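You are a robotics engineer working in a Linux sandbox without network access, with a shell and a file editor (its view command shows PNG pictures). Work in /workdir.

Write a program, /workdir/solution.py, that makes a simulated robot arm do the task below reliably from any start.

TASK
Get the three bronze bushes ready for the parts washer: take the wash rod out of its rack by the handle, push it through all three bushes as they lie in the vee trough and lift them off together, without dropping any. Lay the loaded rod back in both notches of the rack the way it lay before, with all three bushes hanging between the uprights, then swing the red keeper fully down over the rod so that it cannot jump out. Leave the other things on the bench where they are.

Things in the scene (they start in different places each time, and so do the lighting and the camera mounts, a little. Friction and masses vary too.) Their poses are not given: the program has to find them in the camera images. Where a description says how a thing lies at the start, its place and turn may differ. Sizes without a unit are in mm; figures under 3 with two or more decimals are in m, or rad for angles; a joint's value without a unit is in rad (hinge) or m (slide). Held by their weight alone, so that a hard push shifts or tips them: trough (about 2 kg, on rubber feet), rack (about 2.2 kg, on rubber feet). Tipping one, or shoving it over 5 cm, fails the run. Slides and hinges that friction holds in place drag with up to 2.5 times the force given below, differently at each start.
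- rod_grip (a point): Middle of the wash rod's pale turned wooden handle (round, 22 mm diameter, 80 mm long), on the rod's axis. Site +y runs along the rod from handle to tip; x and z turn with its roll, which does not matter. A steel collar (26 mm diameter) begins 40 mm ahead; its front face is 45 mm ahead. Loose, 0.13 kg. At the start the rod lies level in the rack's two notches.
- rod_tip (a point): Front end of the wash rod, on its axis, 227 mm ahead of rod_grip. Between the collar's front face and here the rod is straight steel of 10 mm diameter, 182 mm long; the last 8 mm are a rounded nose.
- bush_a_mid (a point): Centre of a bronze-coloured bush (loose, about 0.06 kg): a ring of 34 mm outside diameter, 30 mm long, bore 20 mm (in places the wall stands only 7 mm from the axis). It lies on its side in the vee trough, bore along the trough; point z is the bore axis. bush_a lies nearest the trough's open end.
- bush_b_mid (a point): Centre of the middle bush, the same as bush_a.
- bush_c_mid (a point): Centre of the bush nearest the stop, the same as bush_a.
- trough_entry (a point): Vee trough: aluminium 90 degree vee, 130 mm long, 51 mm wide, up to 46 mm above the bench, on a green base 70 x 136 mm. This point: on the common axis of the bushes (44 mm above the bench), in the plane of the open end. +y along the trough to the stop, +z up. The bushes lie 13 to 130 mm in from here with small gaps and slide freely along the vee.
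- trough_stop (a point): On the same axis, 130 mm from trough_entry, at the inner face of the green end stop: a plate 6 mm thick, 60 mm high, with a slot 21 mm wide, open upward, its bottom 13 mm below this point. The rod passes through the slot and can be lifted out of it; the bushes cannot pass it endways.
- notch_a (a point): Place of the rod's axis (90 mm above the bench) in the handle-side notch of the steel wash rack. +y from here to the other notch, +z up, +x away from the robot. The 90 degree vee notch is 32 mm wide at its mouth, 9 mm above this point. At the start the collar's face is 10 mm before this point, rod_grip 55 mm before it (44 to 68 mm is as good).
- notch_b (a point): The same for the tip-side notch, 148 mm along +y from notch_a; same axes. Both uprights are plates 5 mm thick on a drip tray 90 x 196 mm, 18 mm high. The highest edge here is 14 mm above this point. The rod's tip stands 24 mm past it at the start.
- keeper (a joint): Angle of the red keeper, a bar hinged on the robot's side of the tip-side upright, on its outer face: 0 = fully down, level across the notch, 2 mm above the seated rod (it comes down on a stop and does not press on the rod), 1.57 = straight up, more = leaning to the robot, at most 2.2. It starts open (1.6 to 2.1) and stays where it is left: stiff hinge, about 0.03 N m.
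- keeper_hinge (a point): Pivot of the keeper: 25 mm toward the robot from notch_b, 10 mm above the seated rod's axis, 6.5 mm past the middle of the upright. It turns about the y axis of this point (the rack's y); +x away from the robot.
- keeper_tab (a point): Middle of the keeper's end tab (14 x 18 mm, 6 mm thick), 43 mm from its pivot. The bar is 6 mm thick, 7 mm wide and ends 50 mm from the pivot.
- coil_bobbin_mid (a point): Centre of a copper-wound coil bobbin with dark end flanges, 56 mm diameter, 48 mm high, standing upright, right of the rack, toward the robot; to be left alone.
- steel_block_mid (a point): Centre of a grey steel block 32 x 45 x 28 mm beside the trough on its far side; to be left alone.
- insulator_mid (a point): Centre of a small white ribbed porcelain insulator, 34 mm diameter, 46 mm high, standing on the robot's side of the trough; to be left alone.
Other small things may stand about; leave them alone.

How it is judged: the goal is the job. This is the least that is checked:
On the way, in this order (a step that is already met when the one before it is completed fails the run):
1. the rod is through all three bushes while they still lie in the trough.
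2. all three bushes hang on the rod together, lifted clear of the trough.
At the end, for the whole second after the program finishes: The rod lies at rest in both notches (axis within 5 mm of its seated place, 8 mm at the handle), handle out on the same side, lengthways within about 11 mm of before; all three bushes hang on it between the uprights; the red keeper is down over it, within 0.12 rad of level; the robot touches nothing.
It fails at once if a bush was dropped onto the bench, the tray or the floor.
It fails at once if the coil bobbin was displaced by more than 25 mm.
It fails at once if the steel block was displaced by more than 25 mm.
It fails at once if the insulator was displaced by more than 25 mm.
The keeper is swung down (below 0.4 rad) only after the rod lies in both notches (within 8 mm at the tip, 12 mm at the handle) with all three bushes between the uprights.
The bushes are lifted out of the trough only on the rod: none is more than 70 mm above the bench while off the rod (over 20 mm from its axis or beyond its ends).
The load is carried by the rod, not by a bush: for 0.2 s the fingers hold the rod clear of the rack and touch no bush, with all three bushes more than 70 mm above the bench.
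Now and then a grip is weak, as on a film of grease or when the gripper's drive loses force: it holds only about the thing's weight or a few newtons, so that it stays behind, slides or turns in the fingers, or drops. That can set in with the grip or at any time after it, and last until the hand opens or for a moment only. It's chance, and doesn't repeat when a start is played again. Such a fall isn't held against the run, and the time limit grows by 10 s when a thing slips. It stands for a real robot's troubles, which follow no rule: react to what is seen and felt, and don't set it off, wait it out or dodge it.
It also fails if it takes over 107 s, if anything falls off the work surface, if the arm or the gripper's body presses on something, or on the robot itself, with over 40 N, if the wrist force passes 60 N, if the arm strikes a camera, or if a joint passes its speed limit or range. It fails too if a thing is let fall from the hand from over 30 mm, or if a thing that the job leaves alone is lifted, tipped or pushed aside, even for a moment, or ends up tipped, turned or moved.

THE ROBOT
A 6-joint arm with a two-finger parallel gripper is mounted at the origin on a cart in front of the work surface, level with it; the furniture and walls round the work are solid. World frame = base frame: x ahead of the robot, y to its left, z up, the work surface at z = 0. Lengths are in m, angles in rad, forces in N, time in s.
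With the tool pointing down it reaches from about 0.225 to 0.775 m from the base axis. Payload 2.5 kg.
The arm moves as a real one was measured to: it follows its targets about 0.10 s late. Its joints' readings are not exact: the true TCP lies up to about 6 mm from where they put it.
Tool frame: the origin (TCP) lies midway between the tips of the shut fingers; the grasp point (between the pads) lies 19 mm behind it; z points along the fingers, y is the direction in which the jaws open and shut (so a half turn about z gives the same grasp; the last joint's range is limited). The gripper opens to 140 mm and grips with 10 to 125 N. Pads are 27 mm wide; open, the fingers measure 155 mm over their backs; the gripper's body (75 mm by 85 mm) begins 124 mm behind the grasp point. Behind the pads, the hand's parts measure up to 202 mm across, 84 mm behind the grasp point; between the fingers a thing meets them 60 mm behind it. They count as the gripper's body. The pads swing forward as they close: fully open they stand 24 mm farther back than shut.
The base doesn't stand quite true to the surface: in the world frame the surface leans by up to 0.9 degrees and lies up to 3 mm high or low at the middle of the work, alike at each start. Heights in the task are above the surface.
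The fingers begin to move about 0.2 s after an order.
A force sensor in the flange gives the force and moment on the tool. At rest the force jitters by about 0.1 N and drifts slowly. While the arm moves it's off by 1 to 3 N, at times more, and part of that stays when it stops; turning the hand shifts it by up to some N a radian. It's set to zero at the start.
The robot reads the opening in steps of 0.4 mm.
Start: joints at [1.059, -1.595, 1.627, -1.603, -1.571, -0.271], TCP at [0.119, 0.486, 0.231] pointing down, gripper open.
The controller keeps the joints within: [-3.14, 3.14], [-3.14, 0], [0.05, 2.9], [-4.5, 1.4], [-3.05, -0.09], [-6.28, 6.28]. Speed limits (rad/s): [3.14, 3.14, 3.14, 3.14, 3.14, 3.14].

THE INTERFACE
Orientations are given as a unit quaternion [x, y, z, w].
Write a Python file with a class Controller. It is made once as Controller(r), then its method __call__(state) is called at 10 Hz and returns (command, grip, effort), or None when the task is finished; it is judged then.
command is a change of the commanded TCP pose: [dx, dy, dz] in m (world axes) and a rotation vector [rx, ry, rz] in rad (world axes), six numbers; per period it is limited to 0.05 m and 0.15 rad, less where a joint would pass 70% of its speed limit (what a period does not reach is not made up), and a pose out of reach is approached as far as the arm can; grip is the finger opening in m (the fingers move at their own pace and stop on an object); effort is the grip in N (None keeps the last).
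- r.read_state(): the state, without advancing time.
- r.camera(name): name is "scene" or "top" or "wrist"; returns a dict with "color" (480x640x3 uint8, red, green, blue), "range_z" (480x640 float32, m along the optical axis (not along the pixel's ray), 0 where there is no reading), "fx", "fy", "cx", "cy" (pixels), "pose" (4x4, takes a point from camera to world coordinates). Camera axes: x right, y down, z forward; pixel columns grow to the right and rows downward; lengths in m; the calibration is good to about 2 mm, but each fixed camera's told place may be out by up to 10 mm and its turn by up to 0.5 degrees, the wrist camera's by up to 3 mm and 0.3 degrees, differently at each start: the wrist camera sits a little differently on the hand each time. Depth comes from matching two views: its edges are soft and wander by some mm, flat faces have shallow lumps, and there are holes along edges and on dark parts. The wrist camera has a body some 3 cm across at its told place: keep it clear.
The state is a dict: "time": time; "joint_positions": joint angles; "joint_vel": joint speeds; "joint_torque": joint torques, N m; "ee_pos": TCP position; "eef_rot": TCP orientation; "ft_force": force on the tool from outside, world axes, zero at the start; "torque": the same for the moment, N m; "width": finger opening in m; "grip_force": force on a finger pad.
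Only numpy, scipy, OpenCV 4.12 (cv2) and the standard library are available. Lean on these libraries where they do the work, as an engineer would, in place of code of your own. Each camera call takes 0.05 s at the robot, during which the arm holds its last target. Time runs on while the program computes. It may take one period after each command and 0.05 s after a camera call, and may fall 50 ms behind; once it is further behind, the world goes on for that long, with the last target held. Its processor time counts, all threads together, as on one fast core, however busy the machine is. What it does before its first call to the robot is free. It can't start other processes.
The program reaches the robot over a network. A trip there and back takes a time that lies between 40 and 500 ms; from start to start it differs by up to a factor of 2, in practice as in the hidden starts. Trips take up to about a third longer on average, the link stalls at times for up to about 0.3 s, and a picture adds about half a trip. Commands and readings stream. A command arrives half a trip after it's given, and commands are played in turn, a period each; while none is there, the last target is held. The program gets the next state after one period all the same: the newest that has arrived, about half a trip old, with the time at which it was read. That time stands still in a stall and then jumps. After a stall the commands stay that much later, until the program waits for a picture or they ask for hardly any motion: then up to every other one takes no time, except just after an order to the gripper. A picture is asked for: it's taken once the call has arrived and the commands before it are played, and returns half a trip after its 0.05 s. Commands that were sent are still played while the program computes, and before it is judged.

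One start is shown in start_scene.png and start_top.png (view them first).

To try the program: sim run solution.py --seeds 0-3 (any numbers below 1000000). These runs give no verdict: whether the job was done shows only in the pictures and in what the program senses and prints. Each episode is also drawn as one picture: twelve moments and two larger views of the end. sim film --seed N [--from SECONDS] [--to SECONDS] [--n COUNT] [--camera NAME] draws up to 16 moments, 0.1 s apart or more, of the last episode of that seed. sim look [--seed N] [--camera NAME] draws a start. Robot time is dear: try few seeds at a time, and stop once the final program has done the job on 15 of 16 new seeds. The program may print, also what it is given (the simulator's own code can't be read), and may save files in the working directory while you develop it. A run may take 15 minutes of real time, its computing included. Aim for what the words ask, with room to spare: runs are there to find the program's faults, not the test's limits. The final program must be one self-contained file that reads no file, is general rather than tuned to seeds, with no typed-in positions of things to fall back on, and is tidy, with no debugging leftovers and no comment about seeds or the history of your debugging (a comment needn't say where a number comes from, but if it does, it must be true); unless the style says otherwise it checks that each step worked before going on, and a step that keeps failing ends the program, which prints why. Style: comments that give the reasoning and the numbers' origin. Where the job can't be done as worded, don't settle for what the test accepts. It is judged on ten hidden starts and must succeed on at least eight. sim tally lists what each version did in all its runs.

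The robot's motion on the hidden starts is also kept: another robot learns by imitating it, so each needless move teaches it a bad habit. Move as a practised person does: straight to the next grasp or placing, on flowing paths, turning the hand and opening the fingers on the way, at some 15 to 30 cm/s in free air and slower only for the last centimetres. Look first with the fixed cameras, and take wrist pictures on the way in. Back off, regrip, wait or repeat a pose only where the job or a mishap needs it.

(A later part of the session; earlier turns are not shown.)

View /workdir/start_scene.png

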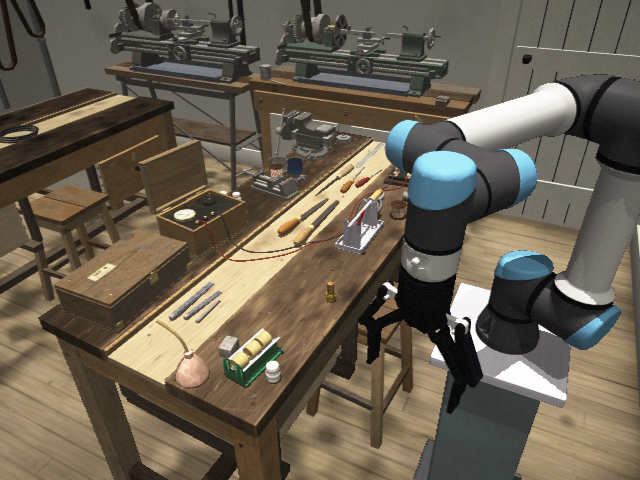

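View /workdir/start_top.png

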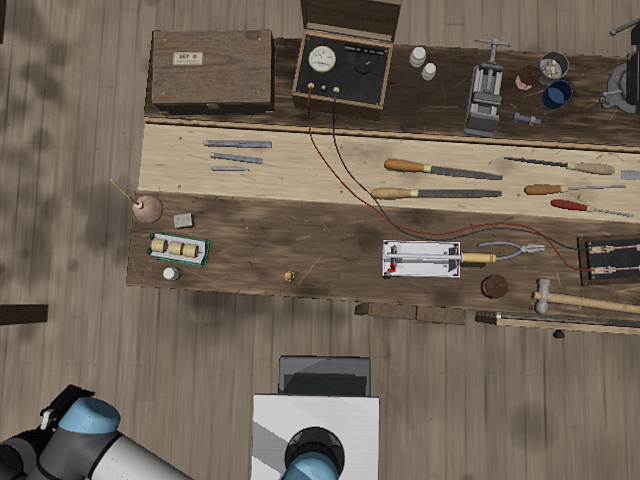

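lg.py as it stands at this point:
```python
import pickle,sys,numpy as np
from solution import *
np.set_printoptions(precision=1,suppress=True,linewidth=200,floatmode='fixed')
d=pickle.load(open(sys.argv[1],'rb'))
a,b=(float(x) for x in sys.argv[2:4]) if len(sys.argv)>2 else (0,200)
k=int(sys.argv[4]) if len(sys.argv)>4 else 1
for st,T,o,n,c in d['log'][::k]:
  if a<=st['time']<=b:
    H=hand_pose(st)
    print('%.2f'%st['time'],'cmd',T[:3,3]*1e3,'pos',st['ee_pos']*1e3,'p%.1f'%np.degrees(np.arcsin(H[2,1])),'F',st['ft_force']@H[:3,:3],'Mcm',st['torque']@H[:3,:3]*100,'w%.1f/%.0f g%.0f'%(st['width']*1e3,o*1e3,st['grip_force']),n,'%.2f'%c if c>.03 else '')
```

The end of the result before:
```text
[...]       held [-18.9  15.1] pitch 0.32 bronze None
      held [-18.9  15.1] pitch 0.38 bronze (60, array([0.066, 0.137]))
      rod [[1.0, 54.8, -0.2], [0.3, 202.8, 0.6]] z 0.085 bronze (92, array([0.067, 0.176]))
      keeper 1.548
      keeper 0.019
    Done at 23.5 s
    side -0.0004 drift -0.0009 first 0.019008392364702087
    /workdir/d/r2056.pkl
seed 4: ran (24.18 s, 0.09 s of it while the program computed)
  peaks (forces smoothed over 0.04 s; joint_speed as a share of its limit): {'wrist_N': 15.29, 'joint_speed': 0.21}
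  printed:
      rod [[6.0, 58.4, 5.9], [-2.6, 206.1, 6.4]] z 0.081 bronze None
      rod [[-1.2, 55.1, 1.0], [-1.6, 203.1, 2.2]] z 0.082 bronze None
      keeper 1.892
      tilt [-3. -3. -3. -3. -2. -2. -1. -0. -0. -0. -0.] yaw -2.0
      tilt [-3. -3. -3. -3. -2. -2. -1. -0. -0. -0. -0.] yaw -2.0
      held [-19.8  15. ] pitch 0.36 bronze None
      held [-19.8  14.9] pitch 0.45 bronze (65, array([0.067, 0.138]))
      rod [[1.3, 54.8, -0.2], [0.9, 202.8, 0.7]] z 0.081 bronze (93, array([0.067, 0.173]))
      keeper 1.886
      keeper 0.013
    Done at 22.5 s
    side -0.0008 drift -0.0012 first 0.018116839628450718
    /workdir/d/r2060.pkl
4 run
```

```bash
cd /workdir; python3 lg.py d/r2052.pkl 7.1 14.2 | cut -c1-190; echo; python3 lg.py d/r2055.pkl 19 23 | cut -c1-150
echo '{"in":"fetch_bushes/carry","at":13,"len":999,"w":0.0217,"mask":1}' > fault.json; sim run dev.py --seeds 3,7| grep -v drawn
echo '{"in":"lay_in_rack","at":12,"len":999,"w":0.0215}' > fault.json; sim run dev.py --seeds 2,20| grep -v drawn; rm fault.json
```

```text
7.14 cmd [ 538.0 -351.3   68.7] pos [ 537.9 -351.3   89.2] p-0.1 F [ 0.9  1.8 -0.3] Mcm [ 3.9 -0.8  0.2] w60.1/0 g0 grasp/look L-0.08~0.06 
7.24 cmd [ 538.0 -351.3   68.7] pos [ 537.9 -351.3   79.6] p-0.1 F [ 0.9  0.8 -0.6] Mcm [ 4.6 -1.4 -1.0] w60.1/0 g0 grasp L-0.04~0.05 0.08
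7.76 cmd [ 538.0 -351.3   68.7] pos [ 537.8 -351.4   68.6] p-0.2 F [-3.2  0.1  3.4] Mcm [ -0.7 133.9  12.1] w19.7/0 g39 grasp 0.09
7.85 cmd [ 538.0 -351.3   72.0] pos [ 537.5 -351.5   68.7] p-0.2 F [-3.9  1.7  3.6] Mcm [ 21.3 157.3  16.5] w16.3/0 g110 fetch_bushes/carry/follow 
7.95 cmd [ 538.0 -351.3   80.3] pos [ 537.5 -351.5   68.7] p-0.2 F [-3.8  1.1  3.4] Mcm [ 13.9 160.7  17.1] w16.3/0 g110 fetch_bushes/carry/follow L-0.17~0.00 
8.05 cmd [ 538.0 -351.3   80.3] pos [ 537.6 -351.5   68.7] p-0.2 F [-2.2  1.3  2.3] Mcm [  1.8 104.4   9.7] w19.7/0 g43 fetch_bushes/carry/check_hold/look L-0.09~0.00 
8.16 cmd [ 538.0 -351.3   77.4] pos [ 537.6 -351.4   69.0] p-0.2 F [-1.2  1.2  0.4] Mcm [-1.8 87.0  8.1] w19.7/0 g38 recover/follow L0.03~0.00 0.09
8.64 cmd [ 538.0 -351.3   74.5] pos [ 537.9 -351.3   80.2] p-0.2 F [ 0.5  1.2 -1.2] Mcm [-0.6  9.6  5.2] w19.7/0 g37 recover/follow 
8.74 cmd [ 538.0 -351.3   71.6] pos [ 537.9 -351.3   80.2] p-0.2 F [ 0.6  1.2 -1.2] Mcm [-0.3 10.0  5.6] w19.7/0 g37 recover/follow 
8.85 cmd [ 538.0 -351.3   68.7] pos [ 537.9 -351.4   79.9] p-0.2 F [ 0.4  1.3 -0.5] Mcm [ 7.6 17.1  9.9] w19.7/0 g37 recover/follow L0.05~0.00 
8.95 cmd [ 538.0 -351.3   68.7] pos [ 537.9 -351.4   77.7] p-0.2 F [ 0.2  1.2 -0.8] Mcm [ 0.7 18.5  9.6] w19.7/60 g37 recover/release L-0.03~0.02 
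9.04 cmd [ 538.0 -351.3   68.7] pos [ 537.9 -351.3   75.0] p-0.2 F [ 0.6  0.9 -0.7] Mcm [ 2.6 18.1  9.4] w19.7/60 g37 recover/release/wait L0.04~0.01 
9.15 cmd [ 538.0 -351.3   68.7] pos [ 537.9 -351.3   71.9] p-0.2 F [0.7 0.9 0.3] Mcm [ 3.9 18.7  9.5] w19.7/60 g37 recover/release/wait L0.02~0.00 
9.24 cmd [ 538.0 -351.3   68.7] pos [ 537.7 -351.4   69.5] p-0.2 F [-1.2  1.1  2.1] Mcm [-4.1 74.7  5.4] w19.7/60 g37 recover/release/wait L0.01~0.00 
9.35 cmd [ 538.0 -351.3   68.7] pos [ 537.7 -351.5   68.8] p-0.2 F [-1.7  1.3  2.5] Mcm [ 2.1 82.5  8.1] w19.7/60 g37 recover/release/wait L0.09~0.02 
9.45 cmd [ 538.0 -351.3   71.7] pos [ 537.9 -351.4   68.7] p-0.2 F [0.9 1.3 0.5] Mcm [ 4.9 -1.9 -0.8] w35.9/60 g0 recover/search/rise_to/move/follow L0.02~0.01 
9.55 cmd [ 538.0 -351.3   80.7] pos [ 538.0 -351.4   68.7] p-0.2 F [1.1 1.4 0.4] Mcm [ 4.0 -1.8 -0.8] w59.0/60 g0 recover/search/rise_to/move/follow L0.00~0.00 
9.65 cmd [ 538.0 -351.3   95.8] pos [ 538.0 -351.4   68.7] p-0.2 F [1.1 1.3 0.4] Mcm [ 5.8 -2.4 -1.0] w60.1/60 g0 recover/search/rise_to/move/follow L0.01~0.00 
9.75 cmd [ 538.0 -351.3  116.9] pos [ 537.9 -351.3   68.9] p-0.2 F [0.9 1.3 0.3] Mcm [ 4.3 -0.9 -1.6] w60.1/60 g0 recover/search/rise_to/move/follow L-0.01~0.00 
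9.85 cmd [ 538.2 -348.5  140.7] pos [ 537.8 -351.2   71.9] p-0.1 F [ 0.8  1.0 -0.9] Mcm [ 3.1 -0.8  0.0] w60.1/60 g0 recover/search/rise_to/move/follow L0.01~0.03 
9.93 cmd [ 539.1 -339.8  158.9] pos [ 537.8 -351.2   78.3] p-0.1 F [ 1.4  1.3 -1.8] Mcm [ 4.1 -0.3 -0.8] w60.1/60 g0 recover/search/rise_to/move/follow L0.02~0.05 
10.05 cmd [ 540.5 -325.3  172.6] pos [ 537.9 -351.2   94.3] p-0.1 F [ 2.3  1.6 -0.6] Mcm [ 2.1 -0.7 -1.3] w60.1/60 g0 recover/search/rise_to/move/follow L0.01~0.06 
10.15 cmd [ 542.3 -306.6  181.3] pos [ 538.0 -351.0  114.2] p-0.1 F [1.2 0.6 0.2] Mcm [-1.8 -0.9  0.1] w60.1/60 g0 recover/search/rise_to/move/follow L0.02~0.06 
10.24 cmd [ 543.7 -292.1  185.4] pos [ 538.4 -349.1  134.6] p-0.1 F [ 1.2 -0.0  1.5] Mcm [-10.6  -1.3  -0.1] w60.1/60 g0 recover/search/rise_to/move/follow L0.01~0.03 
10.35 cmd [ 544.6 -283.5  187.9] pos [ 539.1 -341.4  154.5] p-0.1 F [ 1.4 -0.7  0.8] Mcm [-12.8   1.0  -1.3] w60.1/60 g0 recover/search/rise_to/move/follow L0.01~0.06 
10.45 cmd [ 544.8 -280.5  188.7] pos [ 540.4 -328.3  169.1] p-0.0 F [1.0 0.1 1.9] Mcm [-8.6  1.2 -1.0] w60.1/60 g0 recover/search/rise_to/move/follow L0.00~0.07 
10.55 cmd [ 544.8 -280.5  188.7] pos [ 542.1 -311.1  179.0] p-0.0 F [1.1 0.3 0.1] Mcm [11.2 -2.6 -2.4] w60.1/90 g0 recover/search/wait L0.01~0.06 
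10.65 cmd [ 544.8 -280.5  188.7] pos [ 543.6 -295.9  184.4] p-0.0 F [ 1.3  1.6 -0.0] Mcm [16.3 -2.7  0.2] w60.1/90 g0 recover/search/wait L-0.01~0.05 
10.75 cmd [ 544.8 -280.5  188.7] pos [ 544.5 -286.0  187.3] p-0.0 F [ 1.2  1.9 -0.2] Mcm [17.8 -2.6 -1.2] w60.1/90 g0 recover/search/wait L0.03~0.06 
10.85 cmd [ 544.8 -280.5  188.7] pos [ 544.8 -281.6  188.6] p-0.0 F [0.9 1.9 0.3] Mcm [12.6 -2.7 -0.3] w60.1/90 g0 recover/search/wait L0.02~0.06 
10.94 cmd [ 544.8 -280.5  188.7] pos [ 544.9 -280.6  188.8] p-0.0 F [1.2 1.0 0.1] Mcm [ 5.4 -2.7 -1.0] w60.1/90 g0 recover/search/wait L0.02~0.04 
11.05 cmd [ 544.8 -280.5  188.7] pos [ 544.8 -280.6  188.7] p-0.0 F [ 1.2  1.0 -0.1] Mcm [ 4.1  0.2 -2.2] w74.1/90 g0 recover/search/wait L0.02~0.01 
11.15 cmd [ 544.8 -280.5  188.7] pos [ 544.9 -280.5  188.7] p-0.0 F [ 1.2  0.9 -0.4] Mcm [ 3.1 -2.1 -2.2] w90.0/90 g0 recover/search/look L0.00~0.00 
11.25 cmd [ 544.6 -283.3  187.1] pos [ 544.9 -280.6  188.7] p-0.0 F [ 1.3  0.9 -0.2] Mcm [ 3.0 -2.0 -1.0] w90.0/45 g0 grasp/move/follow L0.01~0.00 0.10
11.74 cmd [ 543.8 -291.5  182.5] pos [ 544.8 -280.5  188.7] p-0.0 F [ 1.4  0.8 -0.1] Mcm [ 2.6 -1.1 -2.4] w90.0/45 g0 grasp/move/follow 
11.84 cmd [ 542.4 -305.3  174.7] pos [ 544.8 -280.5  188.7] p0.0 F [ 1.2  0.6 -0.1] Mcm [ 2.7 -1.2 -2.6] w90.0/45 g0 grasp/move/follow 
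11.94 cmd [ 540.6 -323.5  162.2] pos [ 544.8 -280.8  188.6] p-0.0 F [1.3 1.0 0.2] Mcm [ 9.4 -1.1 -2.2] w90.0/45 g0 grasp/move/follow L0.01~0.00 
12.04 cmd [ 539.1 -339.4  143.8] pos [ 544.7 -283.2  187.3] p-0.0 F [1.7 2.0 0.7] Mcm [16.2 -2.8 -1.1] w90.0/45 g0 grasp/move/follow L-0.01~0.02 
12.14 cmd [ 538.2 -348.5  121.5] pos [ 544.1 -290.3  183.4] p-0.0 F [1.3 3.0 0.3] Mcm [18.3 -4.4 -1.0] w76.0/45 g0 grasp/move/follow L-0.00~0.05 
12.24 cmd [ 538.0 -351.0  100.6] pos [ 542.9 -302.7  176.2] p-0.1 F [1.1 2.6 1.6] Mcm [15.5 -2.7 -0.6] w51.0/45 g0 grasp/move/follow L-0.00~0.06 
12.34 cmd [ 538.0 -351.1   85.9] pos [ 541.4 -319.5  164.7] p-0.1 F [1.9 0.7 1.0] Mcm [ 2.3 -1.1 -0.1] w45.0/45 g0 grasp/move/follow L-0.00~0.06 
12.44 cmd [ 538.0 -351.1   77.4] pos [ 539.8 -335.5  147.6] p-0.1 F [ 1.3 -0.1  1.3] Mcm [-9.6 -0.0 -1.2] w45.0/45 g0 grasp/move/follow L-0.02~0.06 
12.55 cmd [ 538.0 -351.1   71.8] pos [ 538.5 -346.6  124.6] p-0.2 F [1.7 0.4 1.5] Mcm [-10.8  -0.1  -3.8] w45.0/45 g0 grasp/move/follow L-0.03~0.07 
12.64 cmd [ 538.0 -351.1   68.7] pos [ 538.0 -350.2  105.6] p-0.2 F [1.1 0.7 0.0] Mcm [-2.1 -0.8 -1.0] w45.0/45 g0 grasp/move/follow L-0.04~0.06 
12.74 cmd [ 538.0 -351.1   68.7] pos [ 537.8 -350.9   89.8] p-0.1 F [0.4 0.4 0.2] Mcm [ 5.7 -0.7 -0.3] w45.0/0 g0 grasp L-0.04~0.06 
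12.84 cmd [ 538.0 -351.1   68.7] pos [ 537.8 -351.0   80.1] p-0.1 F [1.5 1.4 0.2] Mcm [ 5.7 -2.4 -2.2] w45.0/0 g0 grasp/wait L-0.04~0.06 
12.94 cmd [ 538.0 -351.1   68.7] pos [ 537.9 -351.0   73.6] p-0.2 F [1.5 1.5 0.4] Mcm [ 5.8 -2.0 -2.0] w45.0/0 g0 grasp/wait L-0.03~0.03 
13.05 cmd [ 538.0 -351.1   68.7] pos [ 537.9 -351.0   69.6] p-0.2 F [0.8 1.3 0.3] Mcm [ 6.0 -1.7 -0.1] w45.0/0 g0 grasp/wait L-0.03~0.03 
13.15 cmd [ 538.0 -351.1   68.7] pos [ 537.9 -351.0   68.7] p-0.2 F [0.9 1.1 0.5] Mcm [ 3.7 -2.6 -1.2] w45.0/0 g0 grasp/wait L-0.03~0.03 
13.25 cmd [ 538.0 -351.1   68.7] pos [ 537.9 -351.1   68.6] p-0.2 F [1.0 1.2 0.6] Mcm [ 3.9 -1.4 -1.1] w31.0/0 g0 grasp/wait L-0.00~0.01 
13.33 cmd [ 538.0 -351.1   72.0] pos [ 537.6 -351.2   68.7] p-0.2 F [-4.2  2.0  4.4] Mcm [ 29.2 171.6  16.1] w16.3/0 g111 fetch_bushes/carry/follow L-0.00~0.00 
13.44 cmd [ 538.0 -351.1   80.3] pos [ 537.5 -351.2   68.7] p-0.2 F [-3.6  1.5  3.5] Mcm [ 23.1 151.9  16.4] w16.3/0 g111 fetch_bushes/carry/follow L-0.26~0.00 
13.55 cmd [ 538.0 -351.1   89.0] pos [ 537.5 -351.2   68.7] p-0.2 F [-3.4  1.6  3.4] Mcm [ 24.5 149.6  16.2] w16.3/0 g111 fetch_bushes/carry/follow L-0.20~0.00 
13.64 cmd [ 538.0 -351.1   96.4] pos [ 537.5 -351.1   68.8] p-0.2 F [-3.0  1.3  1.5] Mcm [  8.9 137.7  12.9] w16.3/0 g111 fetch_bushes/carry/follow L-0.21~0.00 
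13.74 cmd [ 538.1 -350.1  103.1] pos [ 537.7 -351.0   71.1] p-0.2 F [ 1.5  1.0 -2.0] Mcm [-5.7 -1.6 -1.5] w16.3/0 g110 fetch_bushes/carry/follow L-0.06~0.02 
13.85 cmd [ 539.1 -343.4  112.8] pos [ 537.8 -351.0   78.4] p-0.1 F [ 1.3  1.6 -2.7] Mcm [-7.3 -0.7 -1.0] w16.3/0 g110 fetch_bushes/carry/follow L0.09~0.04 
13.94 cmd [ 541.4 -328.0  119.7] pos [ 537.9 -351.0   86.1] p-0.2 F [ 1.0  1.3 -1.6] Mcm [-8.2 -2.2 -1.4] w16.3/0 g110 fetch_bushes/carry/follow L0.11~0.02 
14.04 cmd [ 545.0 -304.7  122.4] pos [ 538.0 -351.0   93.9] p-0.2 F [ 1.3  0.7 -1.1] Mcm [-8.6 -1.6 -1.0] w16.3/0 g110 fetch_bushes/carry/follow L0.11~0.01 
14.15 cmd [ 549.0 -277.9  121.5] pos [ 538.1 -349.8  101.6] p-0.2 F [ 1.6  0.0 -1.9] Mcm [-22.8   0.8  -2.6] w16.3/0 g110 fetch_bushes/carry/follow L0.09~0.01 

19.07 cmd [ 463.2 -139.1  171.6] pos [ 518.3 -204.0  171.7] p-0.1 F [ 1.8 -1.1 -0.8] Mcm [-12.2 -15.1   2.9] w25.3/0 g0 shut_keeper/follow L-0.07~0.07
19.18 cmd [ 450.4 -124.1  170.1] pos [ 505.0 -188.3  171.9] p-0.1 F [ 2.8 -1.9 -0.5] Mcm [-7.2 -7.9  3.5] w1.5/0 g0 shut_keeper/follow L-0.05~0.08 
19.27 cmd [ 442.7 -115.0  163.1] pos [ 488.5 -168.9  172.0] p-0.1 F [ 1.4 -1.1  0.2] Mcm [2.4 6.3 1.8] w0.0/0 g0 shut_keeper/follow L-0.06~0.06 
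19.38 cmd [ 439.4 -111.1  150.4] pos [ 471.3 -148.7  172.1] p-0.1 F [ 1.5  0.4 -0.1] Mcm [10.7 21.3  1.9] w0.0/0 g0 shut_keeper/follow L-0.05~0.01 
19.48 cmd [ 439.7 -110.9  134.2] pos [ 456.7 -131.5  171.1] p-0.1 F [0.9 1.3 1.4] Mcm [17.9 27.1  3.0] w0.0/0 g0 shut_keeper/follow L-0.01~0.05 
19.57 cmd [ 442.2 -110.6  124.6] pos [ 446.8 -119.8  166.4] p-0.2 F [2.4 0.9 0.9] Mcm [18.6 27.0  4.6] w0.0/0 g0 shut_keeper/follow L-0.01~0.09 
19.68 cmd [ 449.4 -109.5  124.4] pos [ 441.5 -113.5  156.4] p-0.2 F [1.5 0.4 1.6] Mcm [12.6 28.3  2.5] w0.0/0 g0 shut_keeper/follow L-0.01~0.09 
19.77 cmd [ 457.3 -108.4  128.2] pos [ 440.1 -111.4  141.9] p-0.2 F [1.9 0.1 0.1] Mcm [ 3.0 34.8  4.2] w0.0/0 g0 shut_keeper/follow L0.01~0.07 
19.88 cmd [ 465.2 -107.2  132.0] pos [ 441.2 -110.6  129.5] p-0.1 F [-0.4 -0.1 -0.8] Mcm [ 1.9 49.9  2.9] w0.0/0 g0 shut_keeper/follow L0.02~0.04 
19.98 cmd [ 473.6 -105.9  134.6] pos [ 445.8 -109.9  125.0] p-0.1 F [ 0.5  0.1 -0.7] Mcm [ 3.8 38.5  3.5] w0.0/0 g0 shut_keeper/follow L-0.01~0.11 
20.07 cmd [ 482.2 -104.7  136.2] pos [ 453.4 -109.0  126.7] p-0.1 F [-0.7 -0.2 -0.1] Mcm [ 1.6 75.3  0.4] w-0.0/0 g1 shut_keeper/follow L-0.04~0.08 
20.18 cmd [ 490.9 -103.4  136.1] pos [ 461.3 -107.9  130.3] p-0.1 F [-0.6  0.5  1.3] Mcm [-6.3 77.7  1.3] w-0.0/0 g1 shut_keeper/follow L-0.02~0.02 
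20.27 cmd [ 498.8 -102.3  132.3] pos [ 469.5 -106.7  133.4] p-0.1 F [ 0.3 -0.7 -1.1] Mcm [-18.4  55.0   1.6] w-0.0/0 g1 shut_keeper/follow L0.05~0.01 
20.38 cmd [ 505.5 -101.3  126.7] pos [ 477.9 -105.4  135.3] p-0.1 F [-0.2 -0.5 -0.5] Mcm [-6.2 63.5 -0.1] w-0.0/0 g1 shut_keeper/follow L0.18~0.01 
20.48 cmd [ 511.0 -100.5  119.7] pos [ 486.6 -104.1  136.0] p-0.1 F [ 0.1  0.0 -1.0] Mcm [-0.8 60.4  0.5] w-0.0/0 g1 shut_keeper/follow L0.06~0.01 
20.57 cmd [514.9 -99.9 112.0] pos [ 494.9 -103.0  133.9] p-0.1 F [ 0.3 -1.1  1.1] Mcm [-17.4  49.1   0.6] w-0.0/0 g1 shut_keeper/follow L0.00~0.03 
20.68 cmd [516.6 -99.7 106.2] pos [ 502.4 -102.0  129.5] p-0.1 F [ 1.8 -1.3  3.4] Mcm [-12.7 -10.2   2.7] w-0.0/0 g1 shut_keeper/follow L0.17~0.03 
20.77 cmd [517.4 -99.6 103.0] pos [ 508.6 -101.0  123.1] p-0.1 F [2.2 0.5 2.2] Mcm [ -9.3 -19.7   2.5] w0.0/0 g1 shut_keeper/follow L0.12~0.04 
20.88 cmd [517.4 -99.6 102.6] pos [ 513.2 -100.3  115.8] p-0.1 F [ 2.8 -0.4  1.8] Mcm [ -7.5 -36.0   1.8] w0.0/0 g1 shut_keeper L0.09~0.03 
20.98 cmd [517.4 -99.6 102.2] pos [515.8 -99.9 109.2] p-0.1 F [ 2.9 -0.6  1.8] Mcm [ -7.7 -44.6   4.4] w0.0/0 g1 shut_keeper L0.07~0.02 
21.07 cmd [517.4 -99.6 101.8] pos [517.1 -99.7 104.8] p-0.1 F [2.7 0.1 1.4] Mcm [ -8.9 -52.8   3.0] w0.0/0 g1 shut_keeper L0.07~0.03 
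21.17 cmd [517.4 -99.6 101.4] pos [517.5 -99.6 103.1] p-0.1 F [2.3 0.1 1.9] Mcm [ -8.3 -45.8   3.9] w0.0/0 g1 shut_keeper L0.09~0.03 
21.27 cmd [517.4 -99.6 101.0] pos [517.6 -99.6 102.6] p-0.1 F [ 2.5 -0.2  2.1] Mcm [ -4.2 -46.1   3.4] w0.0/0 g1 shut_keeper L0.08~0.01 
21.38 cmd [517.4 -99.6 100.6] pos [517.7 -99.6 102.2] p-0.1 F [ 2.2 -0.4  2.1] Mcm [ -3.4 -49.2   2.4] w0.0/0 g1 shut_keeper L0.04~0.00 
21.48 cmd [517.4 -99.6 100.2] pos [517.7 -99.6 101.8] p-0.1 F [ 2.3 -0.2  1.7] Mcm [ -1.8 -50.5   3.0] w0.0/0 g1 shut_keeper L0.03~0.00 
21.57 cmd [517.4 -99.6  99.8] pos [517.7 -99.6 101.4] p-0.1 F [2.4 0.0 1.8] Mcm [ -2.6 -49.9   4.5] w0.0/0 g1 shut_keeper L0.01~0.00 
21.68 cmd [517.4 -99.6  99.4] pos [517.7 -99.6 101.0] p-0.1 F [2.5 0.1 2.0] Mcm [ -1.4 -48.2   2.7] w0.0/0 g1 shut_keeper L0.02~0.00 
21.77 cmd [517.4 -99.6  99.0] pos [517.7 -99.6 100.6] p-0.1 F [ 2.9 -0.2  1.8] Mcm [  0.6 -52.7   3.6] w0.0/0 g1 shut_keeper L0.01~0.00 
21.88 cmd [517.4 -99.6  98.6] pos [517.7 -99.6 100.2] p-0.1 F [2.8 0.3 2.3] Mcm [ -1.6 -53.2   4.5] w0.0/0 g1 shut_keeper L-0.01~0.00 
21.98 cmd [517.4 -99.6  98.2] pos [517.7 -99.6  99.8] p-0.1 F [2.1 0.2 1.9] Mcm [  1.9 -49.3   4.5] w0.0/0 g1 shut_keeper L0.01~0.00 
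22.07 cmd [517.4 -99.6  97.8] pos [517.7 -99.6  99.4] p-0.1 F [ 2.5 -0.0  1.9] Mcm [  1.7 -50.5   3.2] w0.0/0 g1 shut_keeper L-0.02~0.00 
22.18 cmd [517.4 -99.6  97.4] pos [517.7 -99.6  99.0] p-0.1 F [2.5 0.2 2.0] Mcm [  0.5 -52.8   4.0] w0.0/0 g1 shut_keeper L-0.02~0.00 
22.27 cmd [517.4 -99.6  97.0] pos [517.7 -99.6  98.6] p-0.1 F [2.3 0.2 1.9] Mcm [  1.6 -53.9   4.6] w0.0/0 g1 shut_keeper L-0.01~0.00 
22.38 cmd [517.4 -99.6  96.6] pos [517.7 -99.6  98.2] p-0.1 F [ 2.4 -0.0  1.5] Mcm [  1.2 -54.9   3.5] w0.0/0 g1 shut_keeper L-0.02~0.00 
22.47 cmd [517.4 -99.6  96.2] pos [517.7 -99.6  97.8] p-0.1 F [ 2.2 -0.5  1.4] Mcm [  1.5 -48.6   2.7] w0.0/0 g1 shut_keeper L-0.02~0.00 
22.57 cmd [517.4 -99.6  95.8] pos [517.7 -99.6  97.4] p-0.1 F [ 2.6 -0.0  2.5] Mcm [  3.6 -50.4   2.1] w0.0/0 g1 shut_keeper L-0.02~0.00 
22.68 cmd [517.4 -99.6  98.6] pos [517.8 -99.6  97.2] p-0.2 F [1.1 0.9 6.4] Mcm [32.1 -6.6  1.7] w0.0/0 g3 shut_keeper/rise_to/move/follow L-0.04~0.00
22.77 cmd [517.5 -99.9 106.8] pos [517.9 -99.7  97.0] p-0.2 F [0.2 1.8 9.9] Mcm [56.7 31.2 -0.5] w0.0/0 g5 shut_keeper/rise_to/move/follow L-0.33~0.00
22.88 cmd [ 517.8 -101.9  120.3] pos [517.9 -99.7  96.9] p-0.2 F [-0.5  2.6 12.7] Mcm [75.0 59.2 -0.0] w0.0/0 g6 shut_keeper/rise_to/move/follow L-0.5
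22.98 cmd [ 518.7 -108.2  138.3] pos [517.5 -99.6  97.8] p-0.1 F [ 1.4 -0.3 -0.6] Mcm [ 3.1 -8.0  2.9] w0.0/0 g0 shut_keeper/rise_to/move/follow L-0.7
seed 3: ran (34.79 s)
  peaks (forces smoothed over 0.04 s; joint_speed as a share of its limit): {'wrist_N': 14.25, 'joint_speed': 0.26}
  printed:
      rod [[-4.8, 65.3, -7.4], [-11.9, 213.2, -6.9]] z 0.085 bronze None
      rod [[-0.9, 56.4, 1.0], [-0.9, 204.4, 2.1]] z 0.086 bronze None
      keeper 1.556
      held [-22.2  16.5] pitch -10.81 bronze None
    At 9.9 s: the rod has slipped in the hand
      held [-22.6  16.5] pitch -10.71 bronze None
      held [-21.4  22.9] pitch -28.52 bronze None
      rod [[0.7, 51.5, -77.4], [0.9, 199.4, -83.6]] z 0.009 bronze None
      keeper 1.463
      held [-19.4   9.5] pitch -0.15 bronze None
      held [-19.4   9.6] pitch -0.09 bronze (62, array([0.066, 0.139]))
      rod [[1.1, 54.2, -0.2], [0.6, 202.2, 0.7]] z 0.085 bronze (92, array([0.068, 0.177]))
      keeper 1.548
      keeper 0.02
    Done at 33.0 s
    side -0.0004 drift -0.0009 first 0.019008392364702087
    /workdir/d/r2150.pkl
seed 7: ran (34.28 s)
  peaks (forces smoothed over 0.04 s; joint_speed as a share of its limit): {'wrist_N': 15.77, 'joint_speed': 0.23}
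  printed:
      rod [[-1.6, 60.2, -1.3], [-5.0, 208.2, -0.7]] z 0.085 bronze None
      rod [[-1.9, 55.8, 0.3], [-1.9, 203.8, 1.3]] z 0.085 bronze None
      keeper 1.639
      held [-20.8  17.4] pitch -11.07 bronze None
    At 10.1 s: the rod has slipped in the hand
      held [-20.8  17.5] pitch -11.05 bronze None
      held [-19.6  23.2] pitch -29.17 bronze None
      rod [[2.4, 53.2, -77.8], [2.1, 201.0, -84.1]] z 0.009 bronze None
      keeper None
      held [-19.6   9. ] pitch -0.11 bronze None
      held [-19.6   9. ] pitch -0.06 bronze (63, array([0.067, 0.139]))
      rod [[2.0, 55.1, -0.8], [1.5, 203.1, -0.1]] z 0.084 bronze (94, array([0.066, 0.177]))
      keeper 1.629
      keeper 0.002
    Done at 32.6 s
    side 0.0005 drift -0.0019 first 0.017589186826915543
    /workdir/d/r2153.pkl
2 run
seed 2: ran (37.87 s)
  peaks (forces smoothed over 0.04 s; joint_speed as a share of its limit): {'wrist_N': 5.59, 'joint_speed': 0.23}
  printed:
      rod [[-7.5, 52.2, -13.8], [-13.7, 200.0, -12.8]] z 0.081 bronze None
      rod [[-1.4, 55.8, 2.1], [-1.3, 203.8, 3.5]] z 0.083 bronze None
      keeper 1.709
      tilt [-1. -1. -1. -1. -1. -1. -1. -1. -1. -0. -0.] yaw -1.0
      tilt [-1. -1. -1. -1. -1. -1. -1. -1. -1. -0. -0.] yaw -1.0
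      held [-19.4  16.5] pitch 0.44 bronze None
      held [-19.3  15. ] pitch -0.51 bronze (62, array([0.067, 0.137]))
    At 13.8 s: the grip has given way in the trough
      rod [[1.1, 56.6, -46.4], [1.2, 204.3, -37.6]] z 0.03 bronze (92, array([0.064, 0.173]))
      keeper None
      tilt [-1. -1. -1. -1. -1. -1. -1. -1. -1. -0. -0.] yaw -1.0
      held [-18.2  10.7] pitch 0.47 bronze (59, array([0.069, 0.136]))
    At 19.0 s: the grip has given way in the trough
      rod [[2.0, 55.8, -46.4], [1.6, 203.5, -37.5]] z 0.03 bronze (92, array([0.067, 0.176]))
      keeper None
      tilt [-1. -1. -1. -1. -1. -1. -1. -1. -1. -0. -0.] yaw -1.0
      held [-20.3  14.3] pitch -0.62 bronze (60, array([0.07 , 0.138]))
      held [-16.7  27.4] pitch -50.46 bronze (111, array([0.131, 0.255]))
    At 26.6 s: the rod has slipped in the hand
      held [-16.7  27.5] pitch -50.38 bronze (112, array([0.132, 0.255]))
      held None
      rod [[1.7, 50.6, -77.7], [2.1, 198.5, -83.6]] z 0.005 bronze (16, array([0.226, 0.256]))
      keeper None
    Stopped at 36.3 s: a bush has come off the rod
    side -0.0011 drift -0.0014 first 0.01416788039243555
    /workdir/d/r2187.pkl
seed 20: ran (24.87 s)
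  peaks (forces smoothed over 0.04 s; joint_speed as a share of its limit): {'wrist_N': 5.23, 'joint_speed': 0.26}
  printed:
      rod [[0.6, 69.2, -6.9], [-2.0, 217.1, -6.4]] z 0.085 bronze None
      rod [[-1.0, 55.6, 1.0], [-1.2, 203.6, 1.9]] z 0.086 bronze None
      keeper 1.779
      held [-19.3  15.2] pitch 0.18 bronze None
      held [-19.3  15.2] pitch 0.19 bronze (60, array([0.067, 0.137]))
      held [-19.6  24.7] pitch -35.58 bronze (68, array([0.127, 0.194]))
    At 15.0 s: the rod has slipped in the hand
      held [-19.6  24.7] pitch -35.48 bronze (67, array([0.128, 0.194]))
      held [-14.1  35.6] pitch -75.02 bronze (34, array([0.045, 0.248]))
      rod [[1.9, 51.1, -74.4], [2.7, 199.0, -68.2]] z 0.008 bronze (60, array([0.17 , 0.236]))
      keeper 1.66
    Stopped at 23.4 s: a bush has come off the rod
    side -0.0007 drift -0.0010 first 0.017844700678689318
    /workdir/d/r2188.pkl
2 run
```

```bash
cd /workdir; python3 lg.py d/r2187.pkl 17.3 19.3 | cut -c1-190; python3 lg.py d/r2188.pkl 13.9 15.8 | cut -c1-190; python3 - <<'E'
import pickle,cv2,numpy as np
rows=[]
for n in (2187,2188):
  d=pickle.load(open(f'd/r{n}.pkl','rb'));rows.append(np.hstack([p[1]['color'][:,80:560,::-1] for p in d['pics'][-4:]]))
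cv2.imwrite('a.png',np.vstack(rows))
E
```

View /workdir/a.png

```text
17.32 cmd [495.1 141.5  92.0] pos [503.8 179.5 167.3] p0.8 F [0.2 1.6 0.9] Mcm [ 3.5 -1.5 -0.1] w45.4/45 g0 grasp/move/follow L0.10~0.07 
17.43 cmd [495.1 141.5  66.7] pos [500.2 162.5 151.6] p1.3 F [-0.1  0.1 -0.1] Mcm [-8.0  1.0 -0.4] w45.0/45 g0 grasp/move/follow L0.02~0.06 
17.53 cmd [495.1 141.5  46.8] pos [497.5 150.1 131.9] p1.8 F [0.7 0.4 0.7] Mcm [-13.4  -4.9   0.5] w45.0/45 g0 grasp/move/follow L-0.03~0.07 
17.62 cmd [495.1 141.5  32.9] pos [496.2 144.1 111.9] p2.2 F [ 0.3 -0.8  2.2] Mcm [-11.7  -1.5   0.6] w45.0/45 g0 grasp/move/follow L-0.09~0.08 
17.73 cmd [495.1 141.5  25.1] pos [495.6 141.8  85.0] p2.8 F [-0.1 -0.8 -0.4] Mcm [-11.5  -1.3   0.8] w45.0/45 g0 grasp/move/follow L-0.06~0.07 
17.83 cmd [495.1 141.5  19.6] pos [495.2 141.5  61.6] p3.2 F [0.4 0.4 0.0] Mcm [-11.4  -0.4  -0.8] w45.0/45 g0 grasp/move/follow L-0.03~0.04 
17.93 cmd [495.1 141.5  16.6] pos [495.0 141.5  43.4] p3.2 F [-0.3 -0.6 -0.2] Mcm [-8.3 -0.8 -0.1] w45.0/45 g0 grasp/move/follow L-0.02~0.07 
18.03 cmd [495.1 141.5  16.6] pos [494.9 141.5  31.2] p3.2 F [-0.1 -0.8  0.6] Mcm [-10.4  -0.2  -0.7] w45.0/0 g0 grasp L-0.03~0.08 
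18.12 cmd [495.1 141.5  16.6] pos [494.9 141.5  24.3] p3.2 F [0.2 0.3 0.2] Mcm [-7.9 -0.8  0.3] w45.0/0 g0 grasp/wait L-0.00~0.06 
18.23 cmd [495.1 141.5  16.6] pos [495.0 141.5  19.3] p3.2 F [0.6 0.0 0.4] Mcm [-8.1 -1.1 -0.1] w45.0/0 g0 grasp/wait L-0.02~0.05 
18.32 cmd [495.1 141.5  16.6] pos [494.9 141.5  16.9] p3.2 F [0.1 0.2 0.3] Mcm [-9.9 -0.3  0.7] w45.0/0 g0 grasp/wait L-0.02~0.04 
18.43 cmd [495.1 141.5  16.6] pos [495.0 141.5  16.6] p3.2 F [0.0 0.3 0.6] Mcm [-9.4 -1.1 -0.4] w42.7/0 g0 grasp/wait L-0.00~0.04 
18.53 cmd [495.1 141.5  16.6] pos [495.0 141.5  16.6] p3.2 F [-2.1  0.5  1.7] Mcm [ 2.8 64.2 10.3] w19.3/0 g44 grasp/wait L-0.00~0.02 
18.63 cmd [494.7 140.6  17.2] pos [495.0 141.6  16.7] p3.3 F [-1.9  0.8  3.4] Mcm [17.3 62.3 13.0] w16.3/0 g111 fetch_bushes/push_through/follow L-0.13~0.02 0.04
18.73 cmd [494.1 138.5  18.6] pos [495.0 141.6  16.6] p3.3 F [-1.3  0.2  1.6] Mcm [-3.7 41.9  6.0] w16.3/0 g110 fetch_bushes/push_through/follow L-0.27~0.02 
18.83 cmd [493.4 136.5  19.9] pos [495.0 141.6  16.6] p3.2 F [-0.5  0.2  0.9] Mcm [-8.2 19.8  4.9] w21.2/0 g10 fetch_bushes/push_through/follow L-0.06~0.02 
18.93 cmd [493.1 135.5  20.6] pos [494.8 141.2  16.8] p3.0 F [-0.4  0.5  0.3] Mcm [ 0.4 17.5  5.2] w21.5/0 g4 fetch_bushes/push_through/follow L-0.02~0.02 
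18.97 cmd [493.1 135.5  20.6] pos [494.7 140.8  17.0] p2.9 F [-0.3  0.7 -0.5] Mcm [-4.1 10.3  5.1] w21.5/0 g4 fetch_bushes/push_through/check_threaded/check_hold/look L-0.10~0.02 
18.97 cmd [493.1 135.5  20.6] pos [494.7 140.8  17.0] p2.9 F [-0.3  0.7 -0.5] Mcm [-4.1 10.3  5.1] w21.5/60 g4 recover/release 0.12
13.98 cmd [506.2 100.3  84.2] pos [505.0 117.8  62.0] p-0.2 F [-1.5 -0.5 -3.2] Mcm [-26.0   3.7  -3.0] w15.9/0 g109 lay_in_rack/carry/follow L0.31~0.01 
14.08 cmd [507.4  79.8  89.1] pos [505.1 117.4  70.1] p-0.2 F [-1.6  0.7 -4.1] Mcm [-12.7   4.5  -1.6] w15.9/0 g109 lay_in_rack/carry/follow L0.29~0.02 
14.18 cmd [508.9  53.0  93.0] pos [505.3 113.9  76.3] p-0.2 F [-1.9  1.4 -3.9] Mcm [ 1.7  5.0 -2.2] w15.9/0 g109 lay_in_rack/carry/follow L0.24~0.04 
14.28 cmd [510.5  25.2  96.0] pos [505.9 103.6  82.1] p-0.1 F [-2.8  2.4 -3.8] Mcm [4.7 4.2 0.3] w15.9/0 g109 lay_in_rack/carry/follow L0.20~0.07 
14.38 cmd [512.1  -2.5  99.0] pos [507.0  85.6  87.3] p-0.1 F [-0.9  2.0 -3.7] Mcm [-0.1  4.2 -0.4] w15.9/0 g109 lay_in_rack/carry/follow L0.20~0.08 
14.48 cmd [513.7 -30.3 102.0] pos [508.5  61.0  91.5] p-0.1 F [-1.2  1.6 -1.9] Mcm [-19.0   3.5   0.3] w15.9/0 g109 lay_in_rack/carry/follow L0.21~0.07 
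14.55 cmd [515.3 -58.1 105.0] pos [509.6  42.9  93.8] p-0.1 F [-1.8  0.3 -3.7] Mcm [-26.7  -0.5  -1.8] w15.9/0 g109 lay_in_rack/carry/follow L0.30~0.03 
14.68 cmd [516.2 -74.8 106.8] pos [511.7   6.0  97.9] p-0.1 F [-1.1 -0.9 -3.1] Mcm [-34.9   3.8  -1.3] w18.5/0 g58 lay_in_rack/carry/follow L0.30~0.01 
14.78 cmd [516.6 -81.7 107.6] pos [513.3 -21.8 100.9] p-0.1 F [-1.4 -0.3 -4.3] Mcm [-29.0   3.8  -0.1] w18.5/0 g58 lay_in_rack/carry/follow L0.37~0.00 
14.88 cmd [516.6 -81.7 107.6] pos [514.9 -49.0 103.9] p-0.1 F [-2.5 -2.2 -0.9] Mcm [-35.3   5.0  -0.2] w21.5/0 g7 lay_in_rack/carry/check_hold/look L0.29~0.01 
14.98 cmd [516.6 -81.7 107.6] pos [516.0 -68.8 106.0] p-0.1 F [-2.5 -1.6 -2.1] Mcm [-21.7   5.6  -2.1] w21.5/0 g6 recover/put_away/look L0.16~0.08 0.09
15.34 cmd [516.7 -82.6 108.4] pos [516.6 -81.6 107.4] p-0.1 F [-1.9  0.3 -1.0] Mcm [24.0 -4.4 -3.9] w21.5/0 g6 recover/put_away/level_out/follow 0.07
15.70 cmd [516.9 -84.5 110.1] pos [516.6 -81.6 107.5] p-0.1 F [-1.9  0.4 -0.9] Mcm [21.9 -4.5 -3.5] w21.5/0 g6 recover/put_away/level_out/follow 
15.80 cmd [517.2 -87.3 112.6] pos [516.5 -81.6 107.5] p-0.0 F [-1.8  0.9 -1.1] Mcm [28.9 -3.6 -3.5] w21.5/0 g6 recover/put_away/level_out/follow
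```

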